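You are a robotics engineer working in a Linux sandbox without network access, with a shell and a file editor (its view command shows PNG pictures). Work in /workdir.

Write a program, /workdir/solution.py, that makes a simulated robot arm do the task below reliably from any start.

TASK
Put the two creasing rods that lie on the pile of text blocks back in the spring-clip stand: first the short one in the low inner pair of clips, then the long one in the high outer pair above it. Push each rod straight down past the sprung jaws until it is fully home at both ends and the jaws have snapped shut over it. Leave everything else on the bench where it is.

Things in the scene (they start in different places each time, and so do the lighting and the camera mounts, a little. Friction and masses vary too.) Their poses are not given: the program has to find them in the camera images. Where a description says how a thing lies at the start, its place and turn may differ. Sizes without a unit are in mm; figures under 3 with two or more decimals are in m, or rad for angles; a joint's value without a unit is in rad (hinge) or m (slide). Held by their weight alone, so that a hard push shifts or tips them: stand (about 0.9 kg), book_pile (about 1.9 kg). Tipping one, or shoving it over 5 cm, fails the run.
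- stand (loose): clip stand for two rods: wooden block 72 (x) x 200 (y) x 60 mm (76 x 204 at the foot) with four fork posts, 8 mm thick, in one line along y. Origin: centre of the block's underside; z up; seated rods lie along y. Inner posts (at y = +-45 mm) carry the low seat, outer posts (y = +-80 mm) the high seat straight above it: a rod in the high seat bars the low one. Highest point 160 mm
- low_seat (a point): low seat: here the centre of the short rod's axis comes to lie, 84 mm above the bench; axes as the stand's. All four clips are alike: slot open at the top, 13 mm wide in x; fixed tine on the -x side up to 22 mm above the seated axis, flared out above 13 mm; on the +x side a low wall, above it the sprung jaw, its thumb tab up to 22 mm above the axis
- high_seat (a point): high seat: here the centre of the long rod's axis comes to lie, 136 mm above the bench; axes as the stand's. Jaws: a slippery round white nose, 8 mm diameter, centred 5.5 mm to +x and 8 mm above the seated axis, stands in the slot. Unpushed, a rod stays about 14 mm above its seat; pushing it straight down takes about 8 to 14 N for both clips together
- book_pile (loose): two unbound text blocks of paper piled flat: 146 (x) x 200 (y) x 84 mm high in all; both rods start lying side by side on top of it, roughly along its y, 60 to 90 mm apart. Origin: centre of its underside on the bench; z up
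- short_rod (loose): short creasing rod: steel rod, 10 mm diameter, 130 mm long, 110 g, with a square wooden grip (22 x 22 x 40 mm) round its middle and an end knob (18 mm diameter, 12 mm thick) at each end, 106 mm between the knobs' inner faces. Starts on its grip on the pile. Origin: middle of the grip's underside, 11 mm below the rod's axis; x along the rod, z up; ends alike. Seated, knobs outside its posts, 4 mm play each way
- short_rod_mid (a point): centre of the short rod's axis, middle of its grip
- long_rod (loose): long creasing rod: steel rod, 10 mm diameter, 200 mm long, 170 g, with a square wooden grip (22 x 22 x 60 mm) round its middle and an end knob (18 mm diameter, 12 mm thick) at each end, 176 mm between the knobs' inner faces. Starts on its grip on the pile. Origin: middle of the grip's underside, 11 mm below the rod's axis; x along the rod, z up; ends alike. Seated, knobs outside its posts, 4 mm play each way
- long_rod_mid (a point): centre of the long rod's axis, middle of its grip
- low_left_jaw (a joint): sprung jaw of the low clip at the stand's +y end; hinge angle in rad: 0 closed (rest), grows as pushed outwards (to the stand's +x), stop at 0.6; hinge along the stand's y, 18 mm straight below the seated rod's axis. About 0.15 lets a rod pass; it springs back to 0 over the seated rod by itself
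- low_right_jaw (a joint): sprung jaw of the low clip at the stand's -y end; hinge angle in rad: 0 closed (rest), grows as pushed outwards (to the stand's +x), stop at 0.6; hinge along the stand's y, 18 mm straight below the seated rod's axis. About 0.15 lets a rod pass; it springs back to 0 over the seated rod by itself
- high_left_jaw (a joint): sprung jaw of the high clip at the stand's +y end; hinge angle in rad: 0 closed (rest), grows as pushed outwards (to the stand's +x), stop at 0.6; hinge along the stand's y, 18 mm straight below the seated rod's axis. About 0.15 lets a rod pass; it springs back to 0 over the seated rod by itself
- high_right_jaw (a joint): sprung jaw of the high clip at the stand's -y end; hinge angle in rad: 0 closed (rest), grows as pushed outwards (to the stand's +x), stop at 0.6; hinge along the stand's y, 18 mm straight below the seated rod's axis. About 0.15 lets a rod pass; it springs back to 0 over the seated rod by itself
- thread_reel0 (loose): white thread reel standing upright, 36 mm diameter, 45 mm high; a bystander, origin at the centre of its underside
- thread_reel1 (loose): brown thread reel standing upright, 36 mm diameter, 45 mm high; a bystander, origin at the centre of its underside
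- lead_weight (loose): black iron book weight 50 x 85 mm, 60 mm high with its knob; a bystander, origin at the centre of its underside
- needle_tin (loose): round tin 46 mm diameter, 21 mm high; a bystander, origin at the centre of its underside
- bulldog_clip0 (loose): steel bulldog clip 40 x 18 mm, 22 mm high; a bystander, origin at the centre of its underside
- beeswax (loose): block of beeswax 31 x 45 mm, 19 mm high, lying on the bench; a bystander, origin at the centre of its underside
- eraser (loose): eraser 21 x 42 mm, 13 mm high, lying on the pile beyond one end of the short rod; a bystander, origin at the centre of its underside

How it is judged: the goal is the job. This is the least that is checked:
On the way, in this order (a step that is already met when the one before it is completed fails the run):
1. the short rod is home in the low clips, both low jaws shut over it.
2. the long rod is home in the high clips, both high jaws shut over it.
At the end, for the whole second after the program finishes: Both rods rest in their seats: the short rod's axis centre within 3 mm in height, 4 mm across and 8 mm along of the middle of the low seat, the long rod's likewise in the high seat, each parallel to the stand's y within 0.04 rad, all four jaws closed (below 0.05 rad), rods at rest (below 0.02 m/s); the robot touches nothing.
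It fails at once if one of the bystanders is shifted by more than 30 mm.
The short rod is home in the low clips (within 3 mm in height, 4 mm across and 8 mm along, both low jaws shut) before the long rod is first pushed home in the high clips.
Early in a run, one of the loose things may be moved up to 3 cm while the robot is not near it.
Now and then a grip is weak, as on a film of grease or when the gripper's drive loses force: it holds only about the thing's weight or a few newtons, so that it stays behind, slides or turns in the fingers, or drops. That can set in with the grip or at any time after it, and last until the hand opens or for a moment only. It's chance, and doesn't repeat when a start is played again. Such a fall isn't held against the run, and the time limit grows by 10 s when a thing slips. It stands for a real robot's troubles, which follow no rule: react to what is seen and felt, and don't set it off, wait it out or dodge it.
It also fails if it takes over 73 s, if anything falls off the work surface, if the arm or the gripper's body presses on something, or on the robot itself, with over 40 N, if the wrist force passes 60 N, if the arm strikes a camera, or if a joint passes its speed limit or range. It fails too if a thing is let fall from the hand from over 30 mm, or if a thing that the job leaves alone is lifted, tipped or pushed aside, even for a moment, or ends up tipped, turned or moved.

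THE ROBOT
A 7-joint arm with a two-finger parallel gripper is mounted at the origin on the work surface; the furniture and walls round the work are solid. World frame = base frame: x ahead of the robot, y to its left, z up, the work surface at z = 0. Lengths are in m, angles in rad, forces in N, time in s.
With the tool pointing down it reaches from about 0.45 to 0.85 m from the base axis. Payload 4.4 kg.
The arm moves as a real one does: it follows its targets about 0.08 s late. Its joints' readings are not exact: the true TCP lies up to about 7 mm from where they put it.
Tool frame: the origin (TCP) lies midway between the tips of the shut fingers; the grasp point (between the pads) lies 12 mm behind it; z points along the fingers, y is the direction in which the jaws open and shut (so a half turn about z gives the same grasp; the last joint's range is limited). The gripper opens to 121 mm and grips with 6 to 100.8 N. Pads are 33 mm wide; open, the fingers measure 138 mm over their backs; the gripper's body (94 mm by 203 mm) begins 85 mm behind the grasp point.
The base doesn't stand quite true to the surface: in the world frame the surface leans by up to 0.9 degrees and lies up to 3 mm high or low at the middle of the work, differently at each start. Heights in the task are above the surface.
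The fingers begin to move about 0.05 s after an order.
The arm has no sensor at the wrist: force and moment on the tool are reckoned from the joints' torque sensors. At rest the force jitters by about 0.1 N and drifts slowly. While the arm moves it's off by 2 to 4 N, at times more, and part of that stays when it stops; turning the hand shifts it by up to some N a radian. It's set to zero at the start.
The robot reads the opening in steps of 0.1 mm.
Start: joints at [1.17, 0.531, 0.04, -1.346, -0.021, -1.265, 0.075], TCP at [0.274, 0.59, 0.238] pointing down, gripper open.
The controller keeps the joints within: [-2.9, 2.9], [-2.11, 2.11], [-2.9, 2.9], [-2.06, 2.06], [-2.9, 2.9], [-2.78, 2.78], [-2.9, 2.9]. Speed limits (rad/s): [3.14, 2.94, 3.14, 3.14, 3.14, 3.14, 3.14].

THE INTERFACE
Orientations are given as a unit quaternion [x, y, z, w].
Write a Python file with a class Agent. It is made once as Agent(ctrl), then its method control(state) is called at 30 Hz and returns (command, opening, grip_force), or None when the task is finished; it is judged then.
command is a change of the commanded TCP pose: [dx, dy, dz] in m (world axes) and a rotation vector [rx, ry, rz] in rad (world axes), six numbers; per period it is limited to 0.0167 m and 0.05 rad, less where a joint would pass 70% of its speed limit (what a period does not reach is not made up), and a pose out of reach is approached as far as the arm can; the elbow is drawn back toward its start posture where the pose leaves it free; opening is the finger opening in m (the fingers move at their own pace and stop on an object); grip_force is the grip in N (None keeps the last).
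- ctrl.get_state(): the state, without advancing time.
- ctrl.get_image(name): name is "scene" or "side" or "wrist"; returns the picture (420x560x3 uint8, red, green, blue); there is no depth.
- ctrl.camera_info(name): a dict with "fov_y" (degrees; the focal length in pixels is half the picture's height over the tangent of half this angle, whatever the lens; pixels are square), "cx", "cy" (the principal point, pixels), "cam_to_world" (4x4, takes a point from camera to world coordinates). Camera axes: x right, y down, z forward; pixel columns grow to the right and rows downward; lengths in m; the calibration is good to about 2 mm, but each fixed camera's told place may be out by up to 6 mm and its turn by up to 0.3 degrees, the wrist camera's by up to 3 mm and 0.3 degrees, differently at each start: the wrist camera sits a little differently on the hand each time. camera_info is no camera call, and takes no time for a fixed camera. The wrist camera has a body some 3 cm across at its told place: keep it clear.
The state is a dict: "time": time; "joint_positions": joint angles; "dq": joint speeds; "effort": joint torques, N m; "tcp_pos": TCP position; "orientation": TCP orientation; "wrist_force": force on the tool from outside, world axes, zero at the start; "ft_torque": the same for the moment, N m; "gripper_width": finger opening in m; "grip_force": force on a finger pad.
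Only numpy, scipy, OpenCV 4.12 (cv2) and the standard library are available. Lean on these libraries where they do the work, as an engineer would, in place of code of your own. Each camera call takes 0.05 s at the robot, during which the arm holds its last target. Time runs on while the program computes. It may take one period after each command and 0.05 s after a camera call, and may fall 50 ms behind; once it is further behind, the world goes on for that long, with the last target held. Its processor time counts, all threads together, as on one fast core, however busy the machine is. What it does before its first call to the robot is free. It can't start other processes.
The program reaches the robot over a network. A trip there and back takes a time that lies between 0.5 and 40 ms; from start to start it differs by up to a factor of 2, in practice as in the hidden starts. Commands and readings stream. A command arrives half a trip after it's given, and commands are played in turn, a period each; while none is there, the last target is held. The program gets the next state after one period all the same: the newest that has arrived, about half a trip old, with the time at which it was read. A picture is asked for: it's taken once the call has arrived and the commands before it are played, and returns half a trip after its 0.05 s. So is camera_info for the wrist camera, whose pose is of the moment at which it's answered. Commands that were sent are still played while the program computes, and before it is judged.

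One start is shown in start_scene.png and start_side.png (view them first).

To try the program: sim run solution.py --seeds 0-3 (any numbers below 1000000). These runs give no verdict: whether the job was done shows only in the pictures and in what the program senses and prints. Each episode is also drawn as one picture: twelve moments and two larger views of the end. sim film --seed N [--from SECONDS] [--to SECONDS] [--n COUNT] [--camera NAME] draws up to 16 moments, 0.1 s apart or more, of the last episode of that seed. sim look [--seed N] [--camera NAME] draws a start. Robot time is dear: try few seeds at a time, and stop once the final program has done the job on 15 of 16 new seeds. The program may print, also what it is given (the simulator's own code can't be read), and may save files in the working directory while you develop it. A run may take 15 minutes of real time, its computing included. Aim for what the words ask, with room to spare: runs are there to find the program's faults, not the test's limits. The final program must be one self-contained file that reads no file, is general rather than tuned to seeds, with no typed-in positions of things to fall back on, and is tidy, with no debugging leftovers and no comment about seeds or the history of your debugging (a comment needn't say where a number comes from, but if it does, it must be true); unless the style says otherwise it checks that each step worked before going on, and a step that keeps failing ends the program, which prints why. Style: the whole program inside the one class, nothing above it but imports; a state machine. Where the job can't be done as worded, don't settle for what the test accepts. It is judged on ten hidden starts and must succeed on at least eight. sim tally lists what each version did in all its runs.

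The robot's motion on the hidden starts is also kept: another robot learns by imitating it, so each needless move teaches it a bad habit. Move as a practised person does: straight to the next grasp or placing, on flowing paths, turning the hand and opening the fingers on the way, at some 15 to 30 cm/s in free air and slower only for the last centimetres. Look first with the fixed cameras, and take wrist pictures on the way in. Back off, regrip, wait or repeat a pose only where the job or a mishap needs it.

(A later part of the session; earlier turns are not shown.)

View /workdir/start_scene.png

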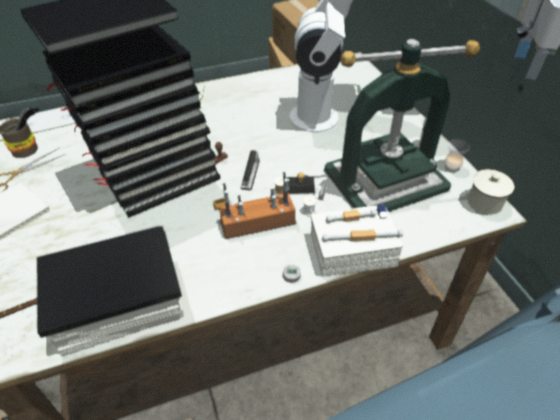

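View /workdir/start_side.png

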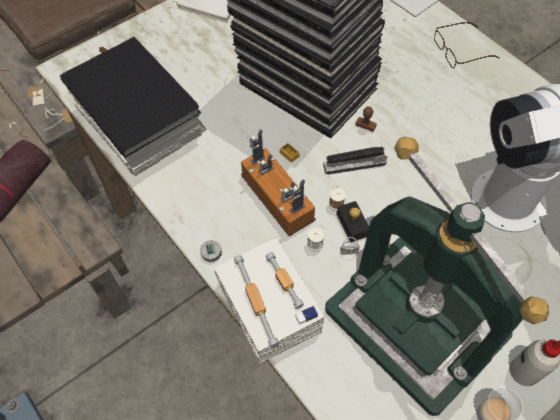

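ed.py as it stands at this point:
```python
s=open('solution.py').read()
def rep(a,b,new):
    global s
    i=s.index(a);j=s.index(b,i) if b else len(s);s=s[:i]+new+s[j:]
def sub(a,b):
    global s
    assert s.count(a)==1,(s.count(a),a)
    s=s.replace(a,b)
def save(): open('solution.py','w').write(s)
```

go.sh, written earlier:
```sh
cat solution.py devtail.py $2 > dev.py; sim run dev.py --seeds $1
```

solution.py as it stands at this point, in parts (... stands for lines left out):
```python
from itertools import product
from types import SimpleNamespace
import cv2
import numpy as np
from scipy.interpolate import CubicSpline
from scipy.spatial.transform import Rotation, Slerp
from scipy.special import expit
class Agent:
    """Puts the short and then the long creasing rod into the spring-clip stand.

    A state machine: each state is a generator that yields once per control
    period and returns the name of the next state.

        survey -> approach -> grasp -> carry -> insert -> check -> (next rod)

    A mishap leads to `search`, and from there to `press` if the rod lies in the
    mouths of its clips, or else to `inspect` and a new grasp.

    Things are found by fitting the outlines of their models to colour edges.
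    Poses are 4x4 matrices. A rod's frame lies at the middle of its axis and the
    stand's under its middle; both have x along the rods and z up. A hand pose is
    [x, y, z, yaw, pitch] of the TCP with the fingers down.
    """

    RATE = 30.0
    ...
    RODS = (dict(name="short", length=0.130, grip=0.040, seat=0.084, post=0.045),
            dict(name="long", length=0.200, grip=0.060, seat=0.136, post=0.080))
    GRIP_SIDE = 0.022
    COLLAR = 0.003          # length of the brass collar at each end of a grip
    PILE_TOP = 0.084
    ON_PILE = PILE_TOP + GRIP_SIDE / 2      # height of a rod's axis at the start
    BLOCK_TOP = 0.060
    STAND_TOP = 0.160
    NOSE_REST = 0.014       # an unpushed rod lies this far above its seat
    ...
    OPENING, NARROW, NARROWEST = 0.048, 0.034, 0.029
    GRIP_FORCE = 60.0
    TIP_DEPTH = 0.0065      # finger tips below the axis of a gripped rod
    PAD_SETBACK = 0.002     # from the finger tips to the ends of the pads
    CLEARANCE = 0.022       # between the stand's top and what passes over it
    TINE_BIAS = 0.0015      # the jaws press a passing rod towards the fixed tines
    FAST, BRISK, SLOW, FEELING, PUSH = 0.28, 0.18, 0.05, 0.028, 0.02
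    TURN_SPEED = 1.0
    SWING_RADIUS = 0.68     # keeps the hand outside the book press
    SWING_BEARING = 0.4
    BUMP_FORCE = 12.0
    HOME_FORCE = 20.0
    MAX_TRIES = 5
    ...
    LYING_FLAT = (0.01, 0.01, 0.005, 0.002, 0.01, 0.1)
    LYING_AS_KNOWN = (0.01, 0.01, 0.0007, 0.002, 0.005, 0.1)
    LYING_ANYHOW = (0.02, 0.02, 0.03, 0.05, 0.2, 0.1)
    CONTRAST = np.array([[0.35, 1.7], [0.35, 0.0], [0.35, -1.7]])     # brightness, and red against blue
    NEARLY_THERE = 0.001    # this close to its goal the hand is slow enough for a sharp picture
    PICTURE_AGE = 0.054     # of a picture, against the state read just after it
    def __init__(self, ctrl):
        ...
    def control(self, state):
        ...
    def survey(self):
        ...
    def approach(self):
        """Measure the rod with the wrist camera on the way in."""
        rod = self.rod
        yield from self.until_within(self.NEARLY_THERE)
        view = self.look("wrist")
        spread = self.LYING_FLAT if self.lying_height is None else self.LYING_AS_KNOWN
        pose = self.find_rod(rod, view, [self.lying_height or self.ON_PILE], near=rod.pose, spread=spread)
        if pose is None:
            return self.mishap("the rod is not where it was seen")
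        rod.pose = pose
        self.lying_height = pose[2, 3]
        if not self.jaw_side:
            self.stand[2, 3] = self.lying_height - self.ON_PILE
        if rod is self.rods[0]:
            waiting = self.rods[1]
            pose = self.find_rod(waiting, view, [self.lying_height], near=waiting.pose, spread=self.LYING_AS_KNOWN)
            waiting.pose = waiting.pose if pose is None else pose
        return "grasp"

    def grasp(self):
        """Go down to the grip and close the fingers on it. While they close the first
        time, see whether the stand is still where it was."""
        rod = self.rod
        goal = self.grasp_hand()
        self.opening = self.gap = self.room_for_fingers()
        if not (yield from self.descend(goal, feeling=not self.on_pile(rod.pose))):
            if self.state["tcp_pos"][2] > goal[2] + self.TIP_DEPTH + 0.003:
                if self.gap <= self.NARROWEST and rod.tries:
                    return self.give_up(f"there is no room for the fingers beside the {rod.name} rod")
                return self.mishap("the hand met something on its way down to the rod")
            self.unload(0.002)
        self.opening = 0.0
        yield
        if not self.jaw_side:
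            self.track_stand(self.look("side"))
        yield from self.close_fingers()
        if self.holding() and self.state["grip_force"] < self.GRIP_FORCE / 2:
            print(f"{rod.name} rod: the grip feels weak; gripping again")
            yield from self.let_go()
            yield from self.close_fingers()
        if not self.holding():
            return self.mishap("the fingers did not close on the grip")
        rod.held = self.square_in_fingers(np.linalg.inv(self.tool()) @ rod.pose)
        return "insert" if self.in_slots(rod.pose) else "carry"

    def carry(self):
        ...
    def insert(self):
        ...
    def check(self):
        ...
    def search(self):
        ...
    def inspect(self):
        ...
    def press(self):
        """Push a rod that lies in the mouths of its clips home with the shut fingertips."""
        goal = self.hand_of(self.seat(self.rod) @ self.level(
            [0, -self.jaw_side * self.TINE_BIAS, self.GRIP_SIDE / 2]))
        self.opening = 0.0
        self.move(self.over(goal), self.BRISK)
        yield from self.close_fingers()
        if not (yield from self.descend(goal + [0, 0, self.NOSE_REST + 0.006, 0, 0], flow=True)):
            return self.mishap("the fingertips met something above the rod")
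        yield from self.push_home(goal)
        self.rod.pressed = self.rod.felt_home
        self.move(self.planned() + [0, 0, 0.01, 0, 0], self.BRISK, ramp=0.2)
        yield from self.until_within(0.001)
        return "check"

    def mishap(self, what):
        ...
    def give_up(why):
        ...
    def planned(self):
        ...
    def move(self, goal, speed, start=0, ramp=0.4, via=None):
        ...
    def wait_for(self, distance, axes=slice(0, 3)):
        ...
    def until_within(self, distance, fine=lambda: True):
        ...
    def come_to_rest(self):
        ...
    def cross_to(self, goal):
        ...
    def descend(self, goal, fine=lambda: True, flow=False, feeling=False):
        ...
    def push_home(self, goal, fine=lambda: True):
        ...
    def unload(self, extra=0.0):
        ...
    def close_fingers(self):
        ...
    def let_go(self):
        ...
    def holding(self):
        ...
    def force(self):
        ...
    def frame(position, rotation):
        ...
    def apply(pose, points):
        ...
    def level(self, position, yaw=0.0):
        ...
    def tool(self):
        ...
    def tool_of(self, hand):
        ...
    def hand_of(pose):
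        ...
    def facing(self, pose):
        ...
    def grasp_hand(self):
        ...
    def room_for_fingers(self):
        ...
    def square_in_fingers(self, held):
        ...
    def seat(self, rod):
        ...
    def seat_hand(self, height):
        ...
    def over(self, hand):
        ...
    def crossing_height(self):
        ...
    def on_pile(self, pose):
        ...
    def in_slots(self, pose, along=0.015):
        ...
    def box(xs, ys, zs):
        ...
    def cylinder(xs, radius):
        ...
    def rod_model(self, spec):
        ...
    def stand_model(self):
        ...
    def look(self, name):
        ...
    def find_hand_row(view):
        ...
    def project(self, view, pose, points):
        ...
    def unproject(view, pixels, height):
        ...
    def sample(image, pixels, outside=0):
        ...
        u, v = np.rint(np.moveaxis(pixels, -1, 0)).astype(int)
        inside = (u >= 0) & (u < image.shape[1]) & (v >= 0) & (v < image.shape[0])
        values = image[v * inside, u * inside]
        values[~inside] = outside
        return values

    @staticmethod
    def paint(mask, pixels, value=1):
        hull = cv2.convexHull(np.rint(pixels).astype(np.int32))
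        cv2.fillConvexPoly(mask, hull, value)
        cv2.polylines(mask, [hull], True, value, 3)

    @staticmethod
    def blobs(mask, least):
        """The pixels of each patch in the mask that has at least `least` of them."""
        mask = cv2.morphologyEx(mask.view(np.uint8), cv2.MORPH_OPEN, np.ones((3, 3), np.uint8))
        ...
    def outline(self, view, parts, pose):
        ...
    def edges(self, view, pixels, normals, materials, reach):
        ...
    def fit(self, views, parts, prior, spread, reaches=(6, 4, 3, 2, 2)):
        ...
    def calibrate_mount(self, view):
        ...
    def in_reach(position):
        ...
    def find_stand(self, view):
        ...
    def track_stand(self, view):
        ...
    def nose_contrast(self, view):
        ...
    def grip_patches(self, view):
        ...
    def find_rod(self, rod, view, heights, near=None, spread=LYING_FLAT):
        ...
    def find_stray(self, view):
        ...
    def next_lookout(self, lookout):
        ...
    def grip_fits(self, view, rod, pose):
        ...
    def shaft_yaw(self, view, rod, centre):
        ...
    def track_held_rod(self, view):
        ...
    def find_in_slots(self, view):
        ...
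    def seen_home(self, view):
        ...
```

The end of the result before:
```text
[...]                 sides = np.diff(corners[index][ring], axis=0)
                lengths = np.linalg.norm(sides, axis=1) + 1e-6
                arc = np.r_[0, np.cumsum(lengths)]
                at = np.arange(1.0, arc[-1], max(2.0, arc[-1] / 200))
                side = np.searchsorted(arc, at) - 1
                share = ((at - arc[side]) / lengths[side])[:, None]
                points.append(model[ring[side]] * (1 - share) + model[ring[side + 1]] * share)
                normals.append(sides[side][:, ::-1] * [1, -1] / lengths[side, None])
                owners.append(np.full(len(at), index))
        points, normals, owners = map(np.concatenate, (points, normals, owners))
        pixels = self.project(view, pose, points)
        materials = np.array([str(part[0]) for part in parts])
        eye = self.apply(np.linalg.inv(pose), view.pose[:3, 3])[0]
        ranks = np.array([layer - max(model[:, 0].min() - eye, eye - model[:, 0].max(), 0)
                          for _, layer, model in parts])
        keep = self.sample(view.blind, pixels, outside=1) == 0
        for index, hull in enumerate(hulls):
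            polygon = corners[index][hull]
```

```bash
cd /workdir; for s in 32 44 51 55; do sh go.sh $s | grep -v ' v0\|mount\|survey\| w [0-9]'; done
```

```text
seed 32: ran (21.22 s, 0.15 s of it while the program computed)
  peaks (forces smoothed over 0.04 s; joint_speed as a share of its limit): {'wrist_N': 28.45, 'joint_speed': 0.19}
  printed:
    log 74317_16344
       v2 short [367.8, -439.2, 97.4, 95.9, 0.4, -0.0] 0.98
       v2 long [440.1, -447.6, 98.3, 97.1, 0.0, -0.0] 0.97
       v3 stand [612.1, -155.8, 2.3, -90.2, 0.0, 0.1] 0.98
       v4 short held [0.4, 0.0, -6.1, 0.0, 0.4] -> [0.5, 0.2, -7.2, 0.1, 0.4] 0.99
       v4 stand [616.1, -158.3, 4.5, -89.9, 0.0, 0.1] 0.99
       pushed to 0.6 True lateral N,mm [3.5 1. ]
       v5 stand [617.3, -158.1, 5.8, -90.1, 0.1, 0.1] 0.99
       v5 short off [-0.5, -0.7, -0.2, 0.0, -0.1, -0.0] 0.90
    the short rod is home
       v6 long [439.4, -447.8, 98.3, 97.1, -0.0, -0.0] 0.98
       v7 long held [0.2, 0.0, -5.8, 0.0, -0.1] -> [0.2, 0.1, -8.9, 0.1, -0.1] 0.92
       v7 stand [617.6, -157.8, 5.3, -90.1, 0.1, 0.1] 0.99
       pushed to 2.0 True lateral N,mm [3.9 1.1]
       v8 stand [619.0, -158.1, 5.7, -90.1, 0.1, 0.1] 0.99
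       v8 long off [-1.0, -1.1, 0.7, -0.2, 0.7, -0.0] 0.89
    the long rod is home
seed 32 drawn, picture: /workdir/pics/film_26_32.png
1 run
seed 44: ran (20.42 s, 0.09 s of it while the program computed)
  peaks (forces smoothed over 0.04 s; joint_speed as a share of its limit): {'wrist_N': 21.77, 'joint_speed': 0.18}
  printed:
    log 85720_16378
       v2 short [497.4, -450.0, 98.6, 53.1, -0.3, -0.0] 0.96
       v2 long [433.3, -418.2, 98.0, 60.0, 0.0, -0.0] 0.93
       v3 stand [592.5, -197.9, 3.6, -91.2, 0.0, 0.1] 0.96
       v4 short held [0.4, -0.0, -6.6, 0.0, -0.3] -> [1.1, 0.0, -6.5, -0.0, -0.3] 0.98
       v4 stand [592.6, -190.6, 1.6, -90.6, -0.1, 0.1] 0.99
       pushed to -1.2 True lateral N,mm [6.4 0.9]
       v5 stand [593.3, -190.4, 2.1, -90.6, -0.1, 0.1] 0.99
       v5 short off [-0.7, -0.5, 0.3, -0.2, -0.7, -0.0] 0.92
    the short rod is home
       v6 long [432.8, -418.7, 98.6, 60.1, 0.0, 0.0] 0.98
       v7 long held [0.4, -0.0, -6.5, 0.0, -0.0] -> [0.7, -0.0, -7.1, -0.0, -0.0] 0.92
       v7 stand [593.3, -190.6, 1.4, -90.6, -0.1, 0.1] 0.99
       pushed to 1.0 True lateral N,mm [6.2 1.1]
       v8 stand [594.5, -190.4, 2.2, -90.6, -0.1, 0.1] 0.99
       v8 long off [-0.5, -0.6, 1.0, -0.2, -0.4, -0.0] 0.80
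    the long rod is home
seed 44 drawn, picture: /workdir/pics/film_27_44.png
1 run
seed 51: ran (19.65 s, 0.12 s of it while the program computed)
  peaks (forces smoothed over 0.04 s; joint_speed as a share of its limit): {'wrist_N': 21.71, 'joint_speed': 0.18}
  printed:
    log 25368_16411
       v2 short [612.0, -172.6, 97.9, 102.5, 0.1, -0.0] 1.00
       v2 long [546.0, -187.4, 97.8, 97.8, 0.0, 0.0] 1.00
       v4 short held [0.4, 0.0, -6.0, 0.0, 0.1] -> [1.0, 0.1, -7.1, -0.0, 0.1] 1.00
       v4 stand [418.6, -395.8, 2.2, -82.8, -0.0, 0.0] 0.99
       v5 short held [1.0, 0.1, -7.1, -0.0, 0.1] -> [1.0, 0.1, -7.5, -0.0, 0.1] 0.92
       v5 stand [417.2, -396.1, 3.5, -83.0, -0.1, 0.0] 0.99
       pushed to 0.5 True lateral N,mm [6.2 1. ]
       v6 stand [418.7, -396.2, 2.3, -83.0, -0.1, 0.1] 0.99
       v6 short off [-0.2, -1.0, -1.5, 0.0, -0.7, -0.0] 0.92
    the short rod is home
       v7 long [544.6, -189.3, 97.9, 97.7, 0.0, -0.0] 0.94
       v8 long held [0.3, 0.0, -5.7, 0.0, -0.1] -> [-0.4, 0.1, -6.2, -0.0, -0.1] 0.92
       v8 stand [419.2, -395.6, 2.9, -83.0, -0.1, 0.1] 0.99
       pushed to 1.1 True lateral N,mm [4.4 1.1]
       v9 stand [421.0, -395.9, 1.9, -83.0, -0.2, 0.1] 0.99
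       v9 long off [-0.4, -1.4, 0.8, -0.2, 0.1, -0.0] 0.88
    the long rod is home
seed 51 drawn, picture: /workdir/pics/film_28_51.png
1 run
seed 55: ran (19.01 s, 0.05 s of it while the program computed)
  peaks (forces smoothed over 0.04 s; joint_speed as a share of its limit): {'wrist_N': 25.9, 'joint_speed': 0.32}
  printed:
    log 38176_16439
       v2 short [471.4, -330.3, 99.6, 130.1, 0.2, -0.0] 0.98
       v2 long [539.7, -285.2, 99.5, 124.3, 0.0, -0.0] 0.91
       v3 stand [581.0, -88.6, 4.6, -79.6, 0.1, -0.1] 0.92
       v4 short held [0.1, 0.0, -6.3, 0.0, 0.1] -> [0.5, -0.1, -8.4, -0.0, 0.1] 1.00
       v4 stand [584.9, -91.9, 2.4, -78.9, 0.0, -0.1] 0.99
       pushed to 2.2 True lateral N,mm [2.1 0.5]
       v5 stand [585.0, -91.5, 1.3, -78.8, 0.0, -0.1] 0.99
       v5 short off [-0.2, -1.0, -0.2, 0.1, -0.8, 0.0] 0.91
    the short rod is home
       v6 long [539.5, -285.8, 99.2, 124.2, 0.0, 0.0] 0.99
       v7 long held [0.0, 0.0, -6.0, 0.0, -0.0] -> [0.4, -0.1, -6.6, 0.0, -0.0] 0.97
       v7 stand [584.8, -92.3, 1.9, -78.7, 0.0, -0.1] 0.99
       pushed to 1.3 True lateral N,mm [3.  0.5]
       v8 stand [584.8, -91.4, 1.5, -78.6, -0.0, -0.1] 0.99
       v8 long off [0.9, -0.9, 0.7, 0.2, -1.2, 0.0] 0.88
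    the long rod is home
seed 55 drawn, picture: /workdir/pics/film_29_55.png
1 run
```

```bash
cd /workdir; python3 - <<'E'
from ed import *
sub('''        if not self.jaw_side:
            self.track_stand(self.look("side"))
''','''        if not self.jaw_side and not self.track_stand(self.look("side")):
            self.track_stand(self.look("scene"))
''')
sub('''        self.opening = 0.0
        widths = []
        while len(widths) < 7 or (np.ptp(widths[-3:]) > 0.0003 and len(widths) < self.RATE):
            widths.append(self.state["gripper_width"])
            yield
''','''        """Close the fingers and wait until they have stopped."""
        self.opening = 0.0
        widths = []
        for _ in range(int(self.RATE)):
            widths.append(self.state["gripper_width"])
            if len(widths) >= (3 if self.holding() else 7) and np.ptp(widths[-3:]) < 0.0003:
                break
            yield
''')
sub('''    def paint(mask, pixels, value=1):
        hull = cv2.convexHull(np.rint(pixels).astype(np.int32))
        cv2.fillConvexPoly(mask, hull, value)
        cv2.polylines(mask, [hull], True, value, 3)''','''    def paint(mask, pixels):
        """Mark the pixels' convex hull, and a thin margin round it."""
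        hull = cv2.convexHull(np.rint(pixels).astype(np.int32))
        cv2.fillConvexPoly(mask, hull, 1)
        cv2.polylines(mask, [hull], True, 1, 3)''')
sub('''    A mishap leads to `search`, and from there to `press` if the rod lies in the
    mouths of its clips, or else to `inspect` and a new grasp.''','''    A mishap leads to `search`, and from there to `press` if the rod lies in the
    mouths of its clips, to `approach` if it lies on the pile, or else to `inspect`
    and a new grasp.''')
save()
E
sim run solution.py --seeds 1000-1007
```

```text
seed 1000: ran (20.97 s, 0.11 s of it while the program computed)
  peaks (forces smoothed over 0.04 s; joint_speed as a share of its limit): {'wrist_N': 24.24, 'joint_speed': 0.19}
  printed:
    the short rod is home
    the long rod is home
seed 1001: ran (19.94 s, 0.08 s of it while the program computed)
  peaks (forces smoothed over 0.04 s; joint_speed as a share of its limit): {'wrist_N': 28.42, 'joint_speed': 0.18}
  printed:
    the short rod is home
    the long rod is home
seed 1002: ran (20.67 s, 0.09 s of it while the program computed)
  peaks (forces smoothed over 0.04 s; joint_speed as a share of its limit): {'wrist_N': 21.78, 'joint_speed': 0.17}
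  printed:
    the short rod is home
    the long rod is home
seed 1003: ran (20.17 s, 0.07 s of it while the program computed)
  peaks (forces smoothed over 0.04 s; joint_speed as a share of its limit): {'wrist_N': 25.77, 'joint_speed': 0.3}
  printed:
    the short rod is home
    the long rod is home
seed 1004: ran (19.05 s)
  peaks (forces smoothed over 0.04 s; joint_speed as a share of its limit): {'wrist_N': 22.37, 'joint_speed': 0.19}
  printed:
    the short rod is home
    the long rod is home
seed 1005: ran (18.1 s, 0.3 s of it while the program computed)
  peaks (forces smoothed over 0.04 s; joint_speed as a share of its limit): {'wrist_N': 22.57, 'joint_speed': 0.22}
  printed:
    the short rod is home
    the long rod is home
seed 1006: ran (18.31 s, 0.28 s of it while the program computed)
  peaks (forces smoothed over 0.04 s; joint_speed as a share of its limit): {'wrist_N': 25.99, 'joint_speed': 0.19}
  printed:
    the short rod is home
    the long rod is home
seed 1007: ran (20.07 s, 0.28 s of it while the program computed)
  peaks (forces smoothed over 0.04 s; joint_speed as a share of its limit): {'wrist_N': 28.04, 'joint_speed': 0.2}
  printed:
    the short rod is home
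    the long rod is home
seed 1000 drawn, picture: /workdir/pics/film_37_1000.png
seed 1001 drawn, picture: /workdir/pics/film_37_1001.png
seed 1002 drawn, picture: /workdir/pics/film_37_1002.png
seed 1003 drawn, picture: /workdir/pics/film_37_1003.png
seed 1004 drawn, picture: /workdir/pics/film_37_1004.png
seed 1005 drawn, picture: /workdir/pics/film_37_1005.png
seed 1006 drawn, picture: /workdir/pics/film_37_1006.png
seed 1007 drawn, picture: /workdir/pics/film_37_1007.png
8 run
```

```bash
cd /workdir; sim run solution.py --seeds 1008-1015 | grep -v drawn; python3 - <<'E'
import cv2,glob,numpy as np
ims=[cv2.imread(glob.glob(f'pics/film_*_{s}.png')[0]) for s in range(1000,1016)]
w=[cv2.resize(i[755:995,240:365],None,fx=1.9,fy=1.9,interpolation=cv2.INTER_CUBIC) for i in ims]
cv2.imwrite('d/m.png',np.vstack([np.hstack(w[:8]),np.hstack(w[8:])]))
t=[np.hstack([cv2.resize(i[65:175,80:240],None,fx=1.5,fy=1.5),cv2.resize(i[515:625,980:1140],None,fx=1.5,fy=1.5)]) for i in ims]
cv2.imwrite('d/m2.png',np.vstack([np.hstack(t[k:k+4]) for k in range(0,16,4)]))
E
```

View /workdir/d/m.png

View /workdir/d/m2.png

```text
seed 1008: ran (20.03 s, 0.11 s of it while the program computed)
  peaks (forces smoothed over 0.04 s; joint_speed as a share of its limit): {'wrist_N': 25.05, 'joint_speed': 0.18}
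  printed:
    the short rod is home
    the long rod is home
seed 1009: ran (23.06 s, 0.26 s of it while the program computed)
  peaks (forces smoothed over 0.04 s; joint_speed as a share of its limit): {'wrist_N': 21.24, 'joint_speed': 0.23}
  printed:
    the short rod is home
    long rod: the rod slipped out of the fingers; trying again
    the long rod is home
seed 1010: ran (21.19 s, 0.09 s of it while the program computed)
  peaks (forces smoothed over 0.04 s; joint_speed as a share of its limit): {'wrist_N': 19.95, 'joint_speed': 0.17}
  printed:
    the short rod is home
    the long rod is home
seed 1011: ran (19.02 s, 0.12 s of it while the program computed)
  peaks (forces smoothed over 0.04 s; joint_speed as a share of its limit): {'wrist_N': 27.48, 'joint_speed': 0.19}
  printed:
    the short rod is home
    the long rod is home
seed 1012: ran (19.83 s, 0.07 s of it while the program computed)
  peaks (forces smoothed over 0.04 s; joint_speed as a share of its limit): {'wrist_N': 24.59, 'joint_speed': 0.18}
  printed:
    the short rod is home
    the long rod is home
seed 1013: ran (20.08 s, 0.1 s of it while the program computed)
  peaks (forces smoothed over 0.04 s; joint_speed as a share of its limit): {'wrist_N': 27.07, 'joint_speed': 0.18}
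  printed:
    the short rod is home
    the long rod is home
seed 1014: ran (20.03 s, 0.1 s of it while the program computed)
  peaks (forces smoothed over 0.04 s; joint_speed as a share of its limit): {'wrist_N': 26.78, 'joint_speed': 0.17}
  printed:
    the short rod is home
    the long rod is home
seed 1015: ran (20.74 s, 0.08 s of it while the program computed)
  peaks (forces smoothed over 0.04 s; joint_speed as a share of its limit): {'wrist_N': 26.73, 'joint_speed': 0.19}
  printed:
    the short rod is home
    the long rod is home
8 run
```

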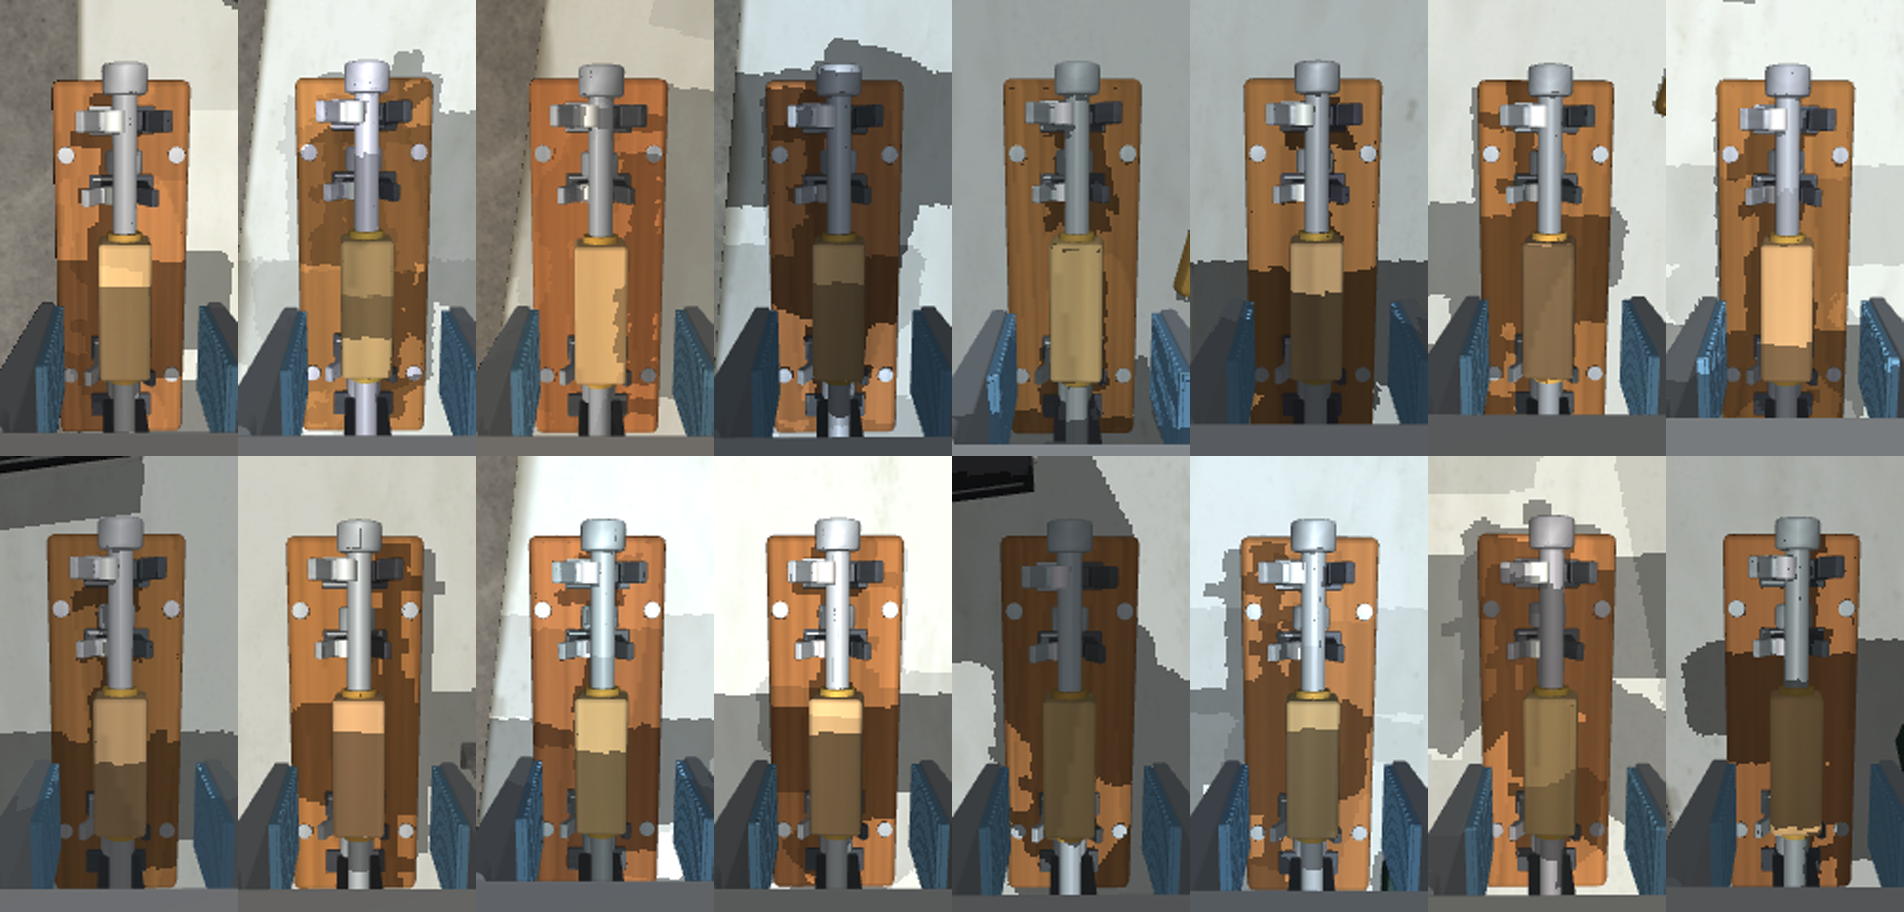

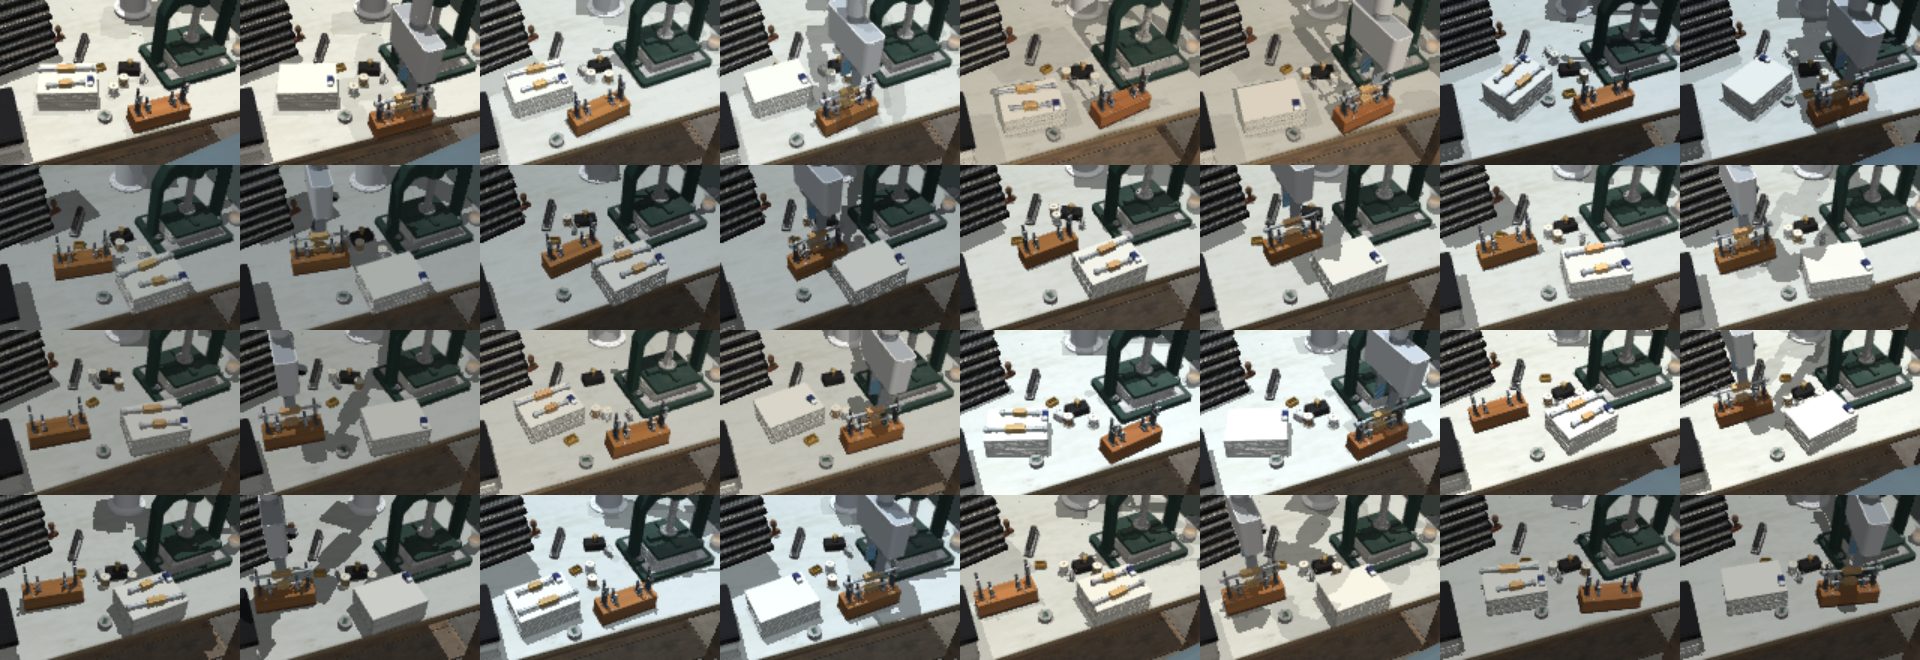

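```bash
cd /workdir; sim tally solution.py | tail -15; grep -n -i 'seed\|debug\|open(' solution.py; rm -f dev.py dev_f.py
```

```text
version 1, probe.py: 2 runs, on seeds 0-1; peak wrist force 0 N, highest fall 0 mm, largest shift of a thing to be left alone 0 mm
version 2, ex1.py: 1 runs, on seeds 1; peak wrist force 4 N, highest fall 0 mm, largest shift of a thing to be left alone 0 mm
version 3, dev.py: 2 runs, on seeds 1-2; peak wrist force 33 N, highest fall 0 mm, largest shift of a thing to be left alone 0 mm
version 4, dev.py: 6 runs, on seeds 3-8; peak wrist force 31 N, highest fall 0 mm, largest shift of a thing to be left alone 0 mm
version 5, dev_f.py: 1 runs, on seeds 6; peak wrist force 25 N, highest fall 22 mm, largest shift of a thing to be left alone 0 mm
version 6, dev_f.py: 1 runs, on seeds 8; peak wrist force 60 N, highest fall 141 mm, largest shift of a thing to be left alone 58 mm
version 7, dev.py: 6 runs, on seeds 16-21; peak wrist force 31 N, highest fall 0 mm, largest shift of a thing to be left alone 0 mm
version 8, dev_f.py: 1 runs, on seeds 8; peak wrist force 22 N, highest fall 64 mm, largest shift of a thing to be left alone 1 mm
version 9, dev_f.py: 3 runs, on seeds 22-24; peak wrist force 30 N, highest fall 77 mm, largest shift of a thing to be left alone 14 mm
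version 10, dev.py: 2 runs, on seeds 25-26; peak wrist force 27 N, highest fall 0 mm, largest shift of a thing to be left alone 0 mm
version 11, dev.py: 4 runs, on seeds 32,44,51,55; peak wrist force 28 N, highest fall 0 mm, largest shift of a thing to be left alone 0 mm
version 12, solution.py as it stands: 16 runs, on seeds 1000-1015; peak wrist force 28 N, highest fall 0 mm, largest shift of a thing to be left alone 0 mm
```

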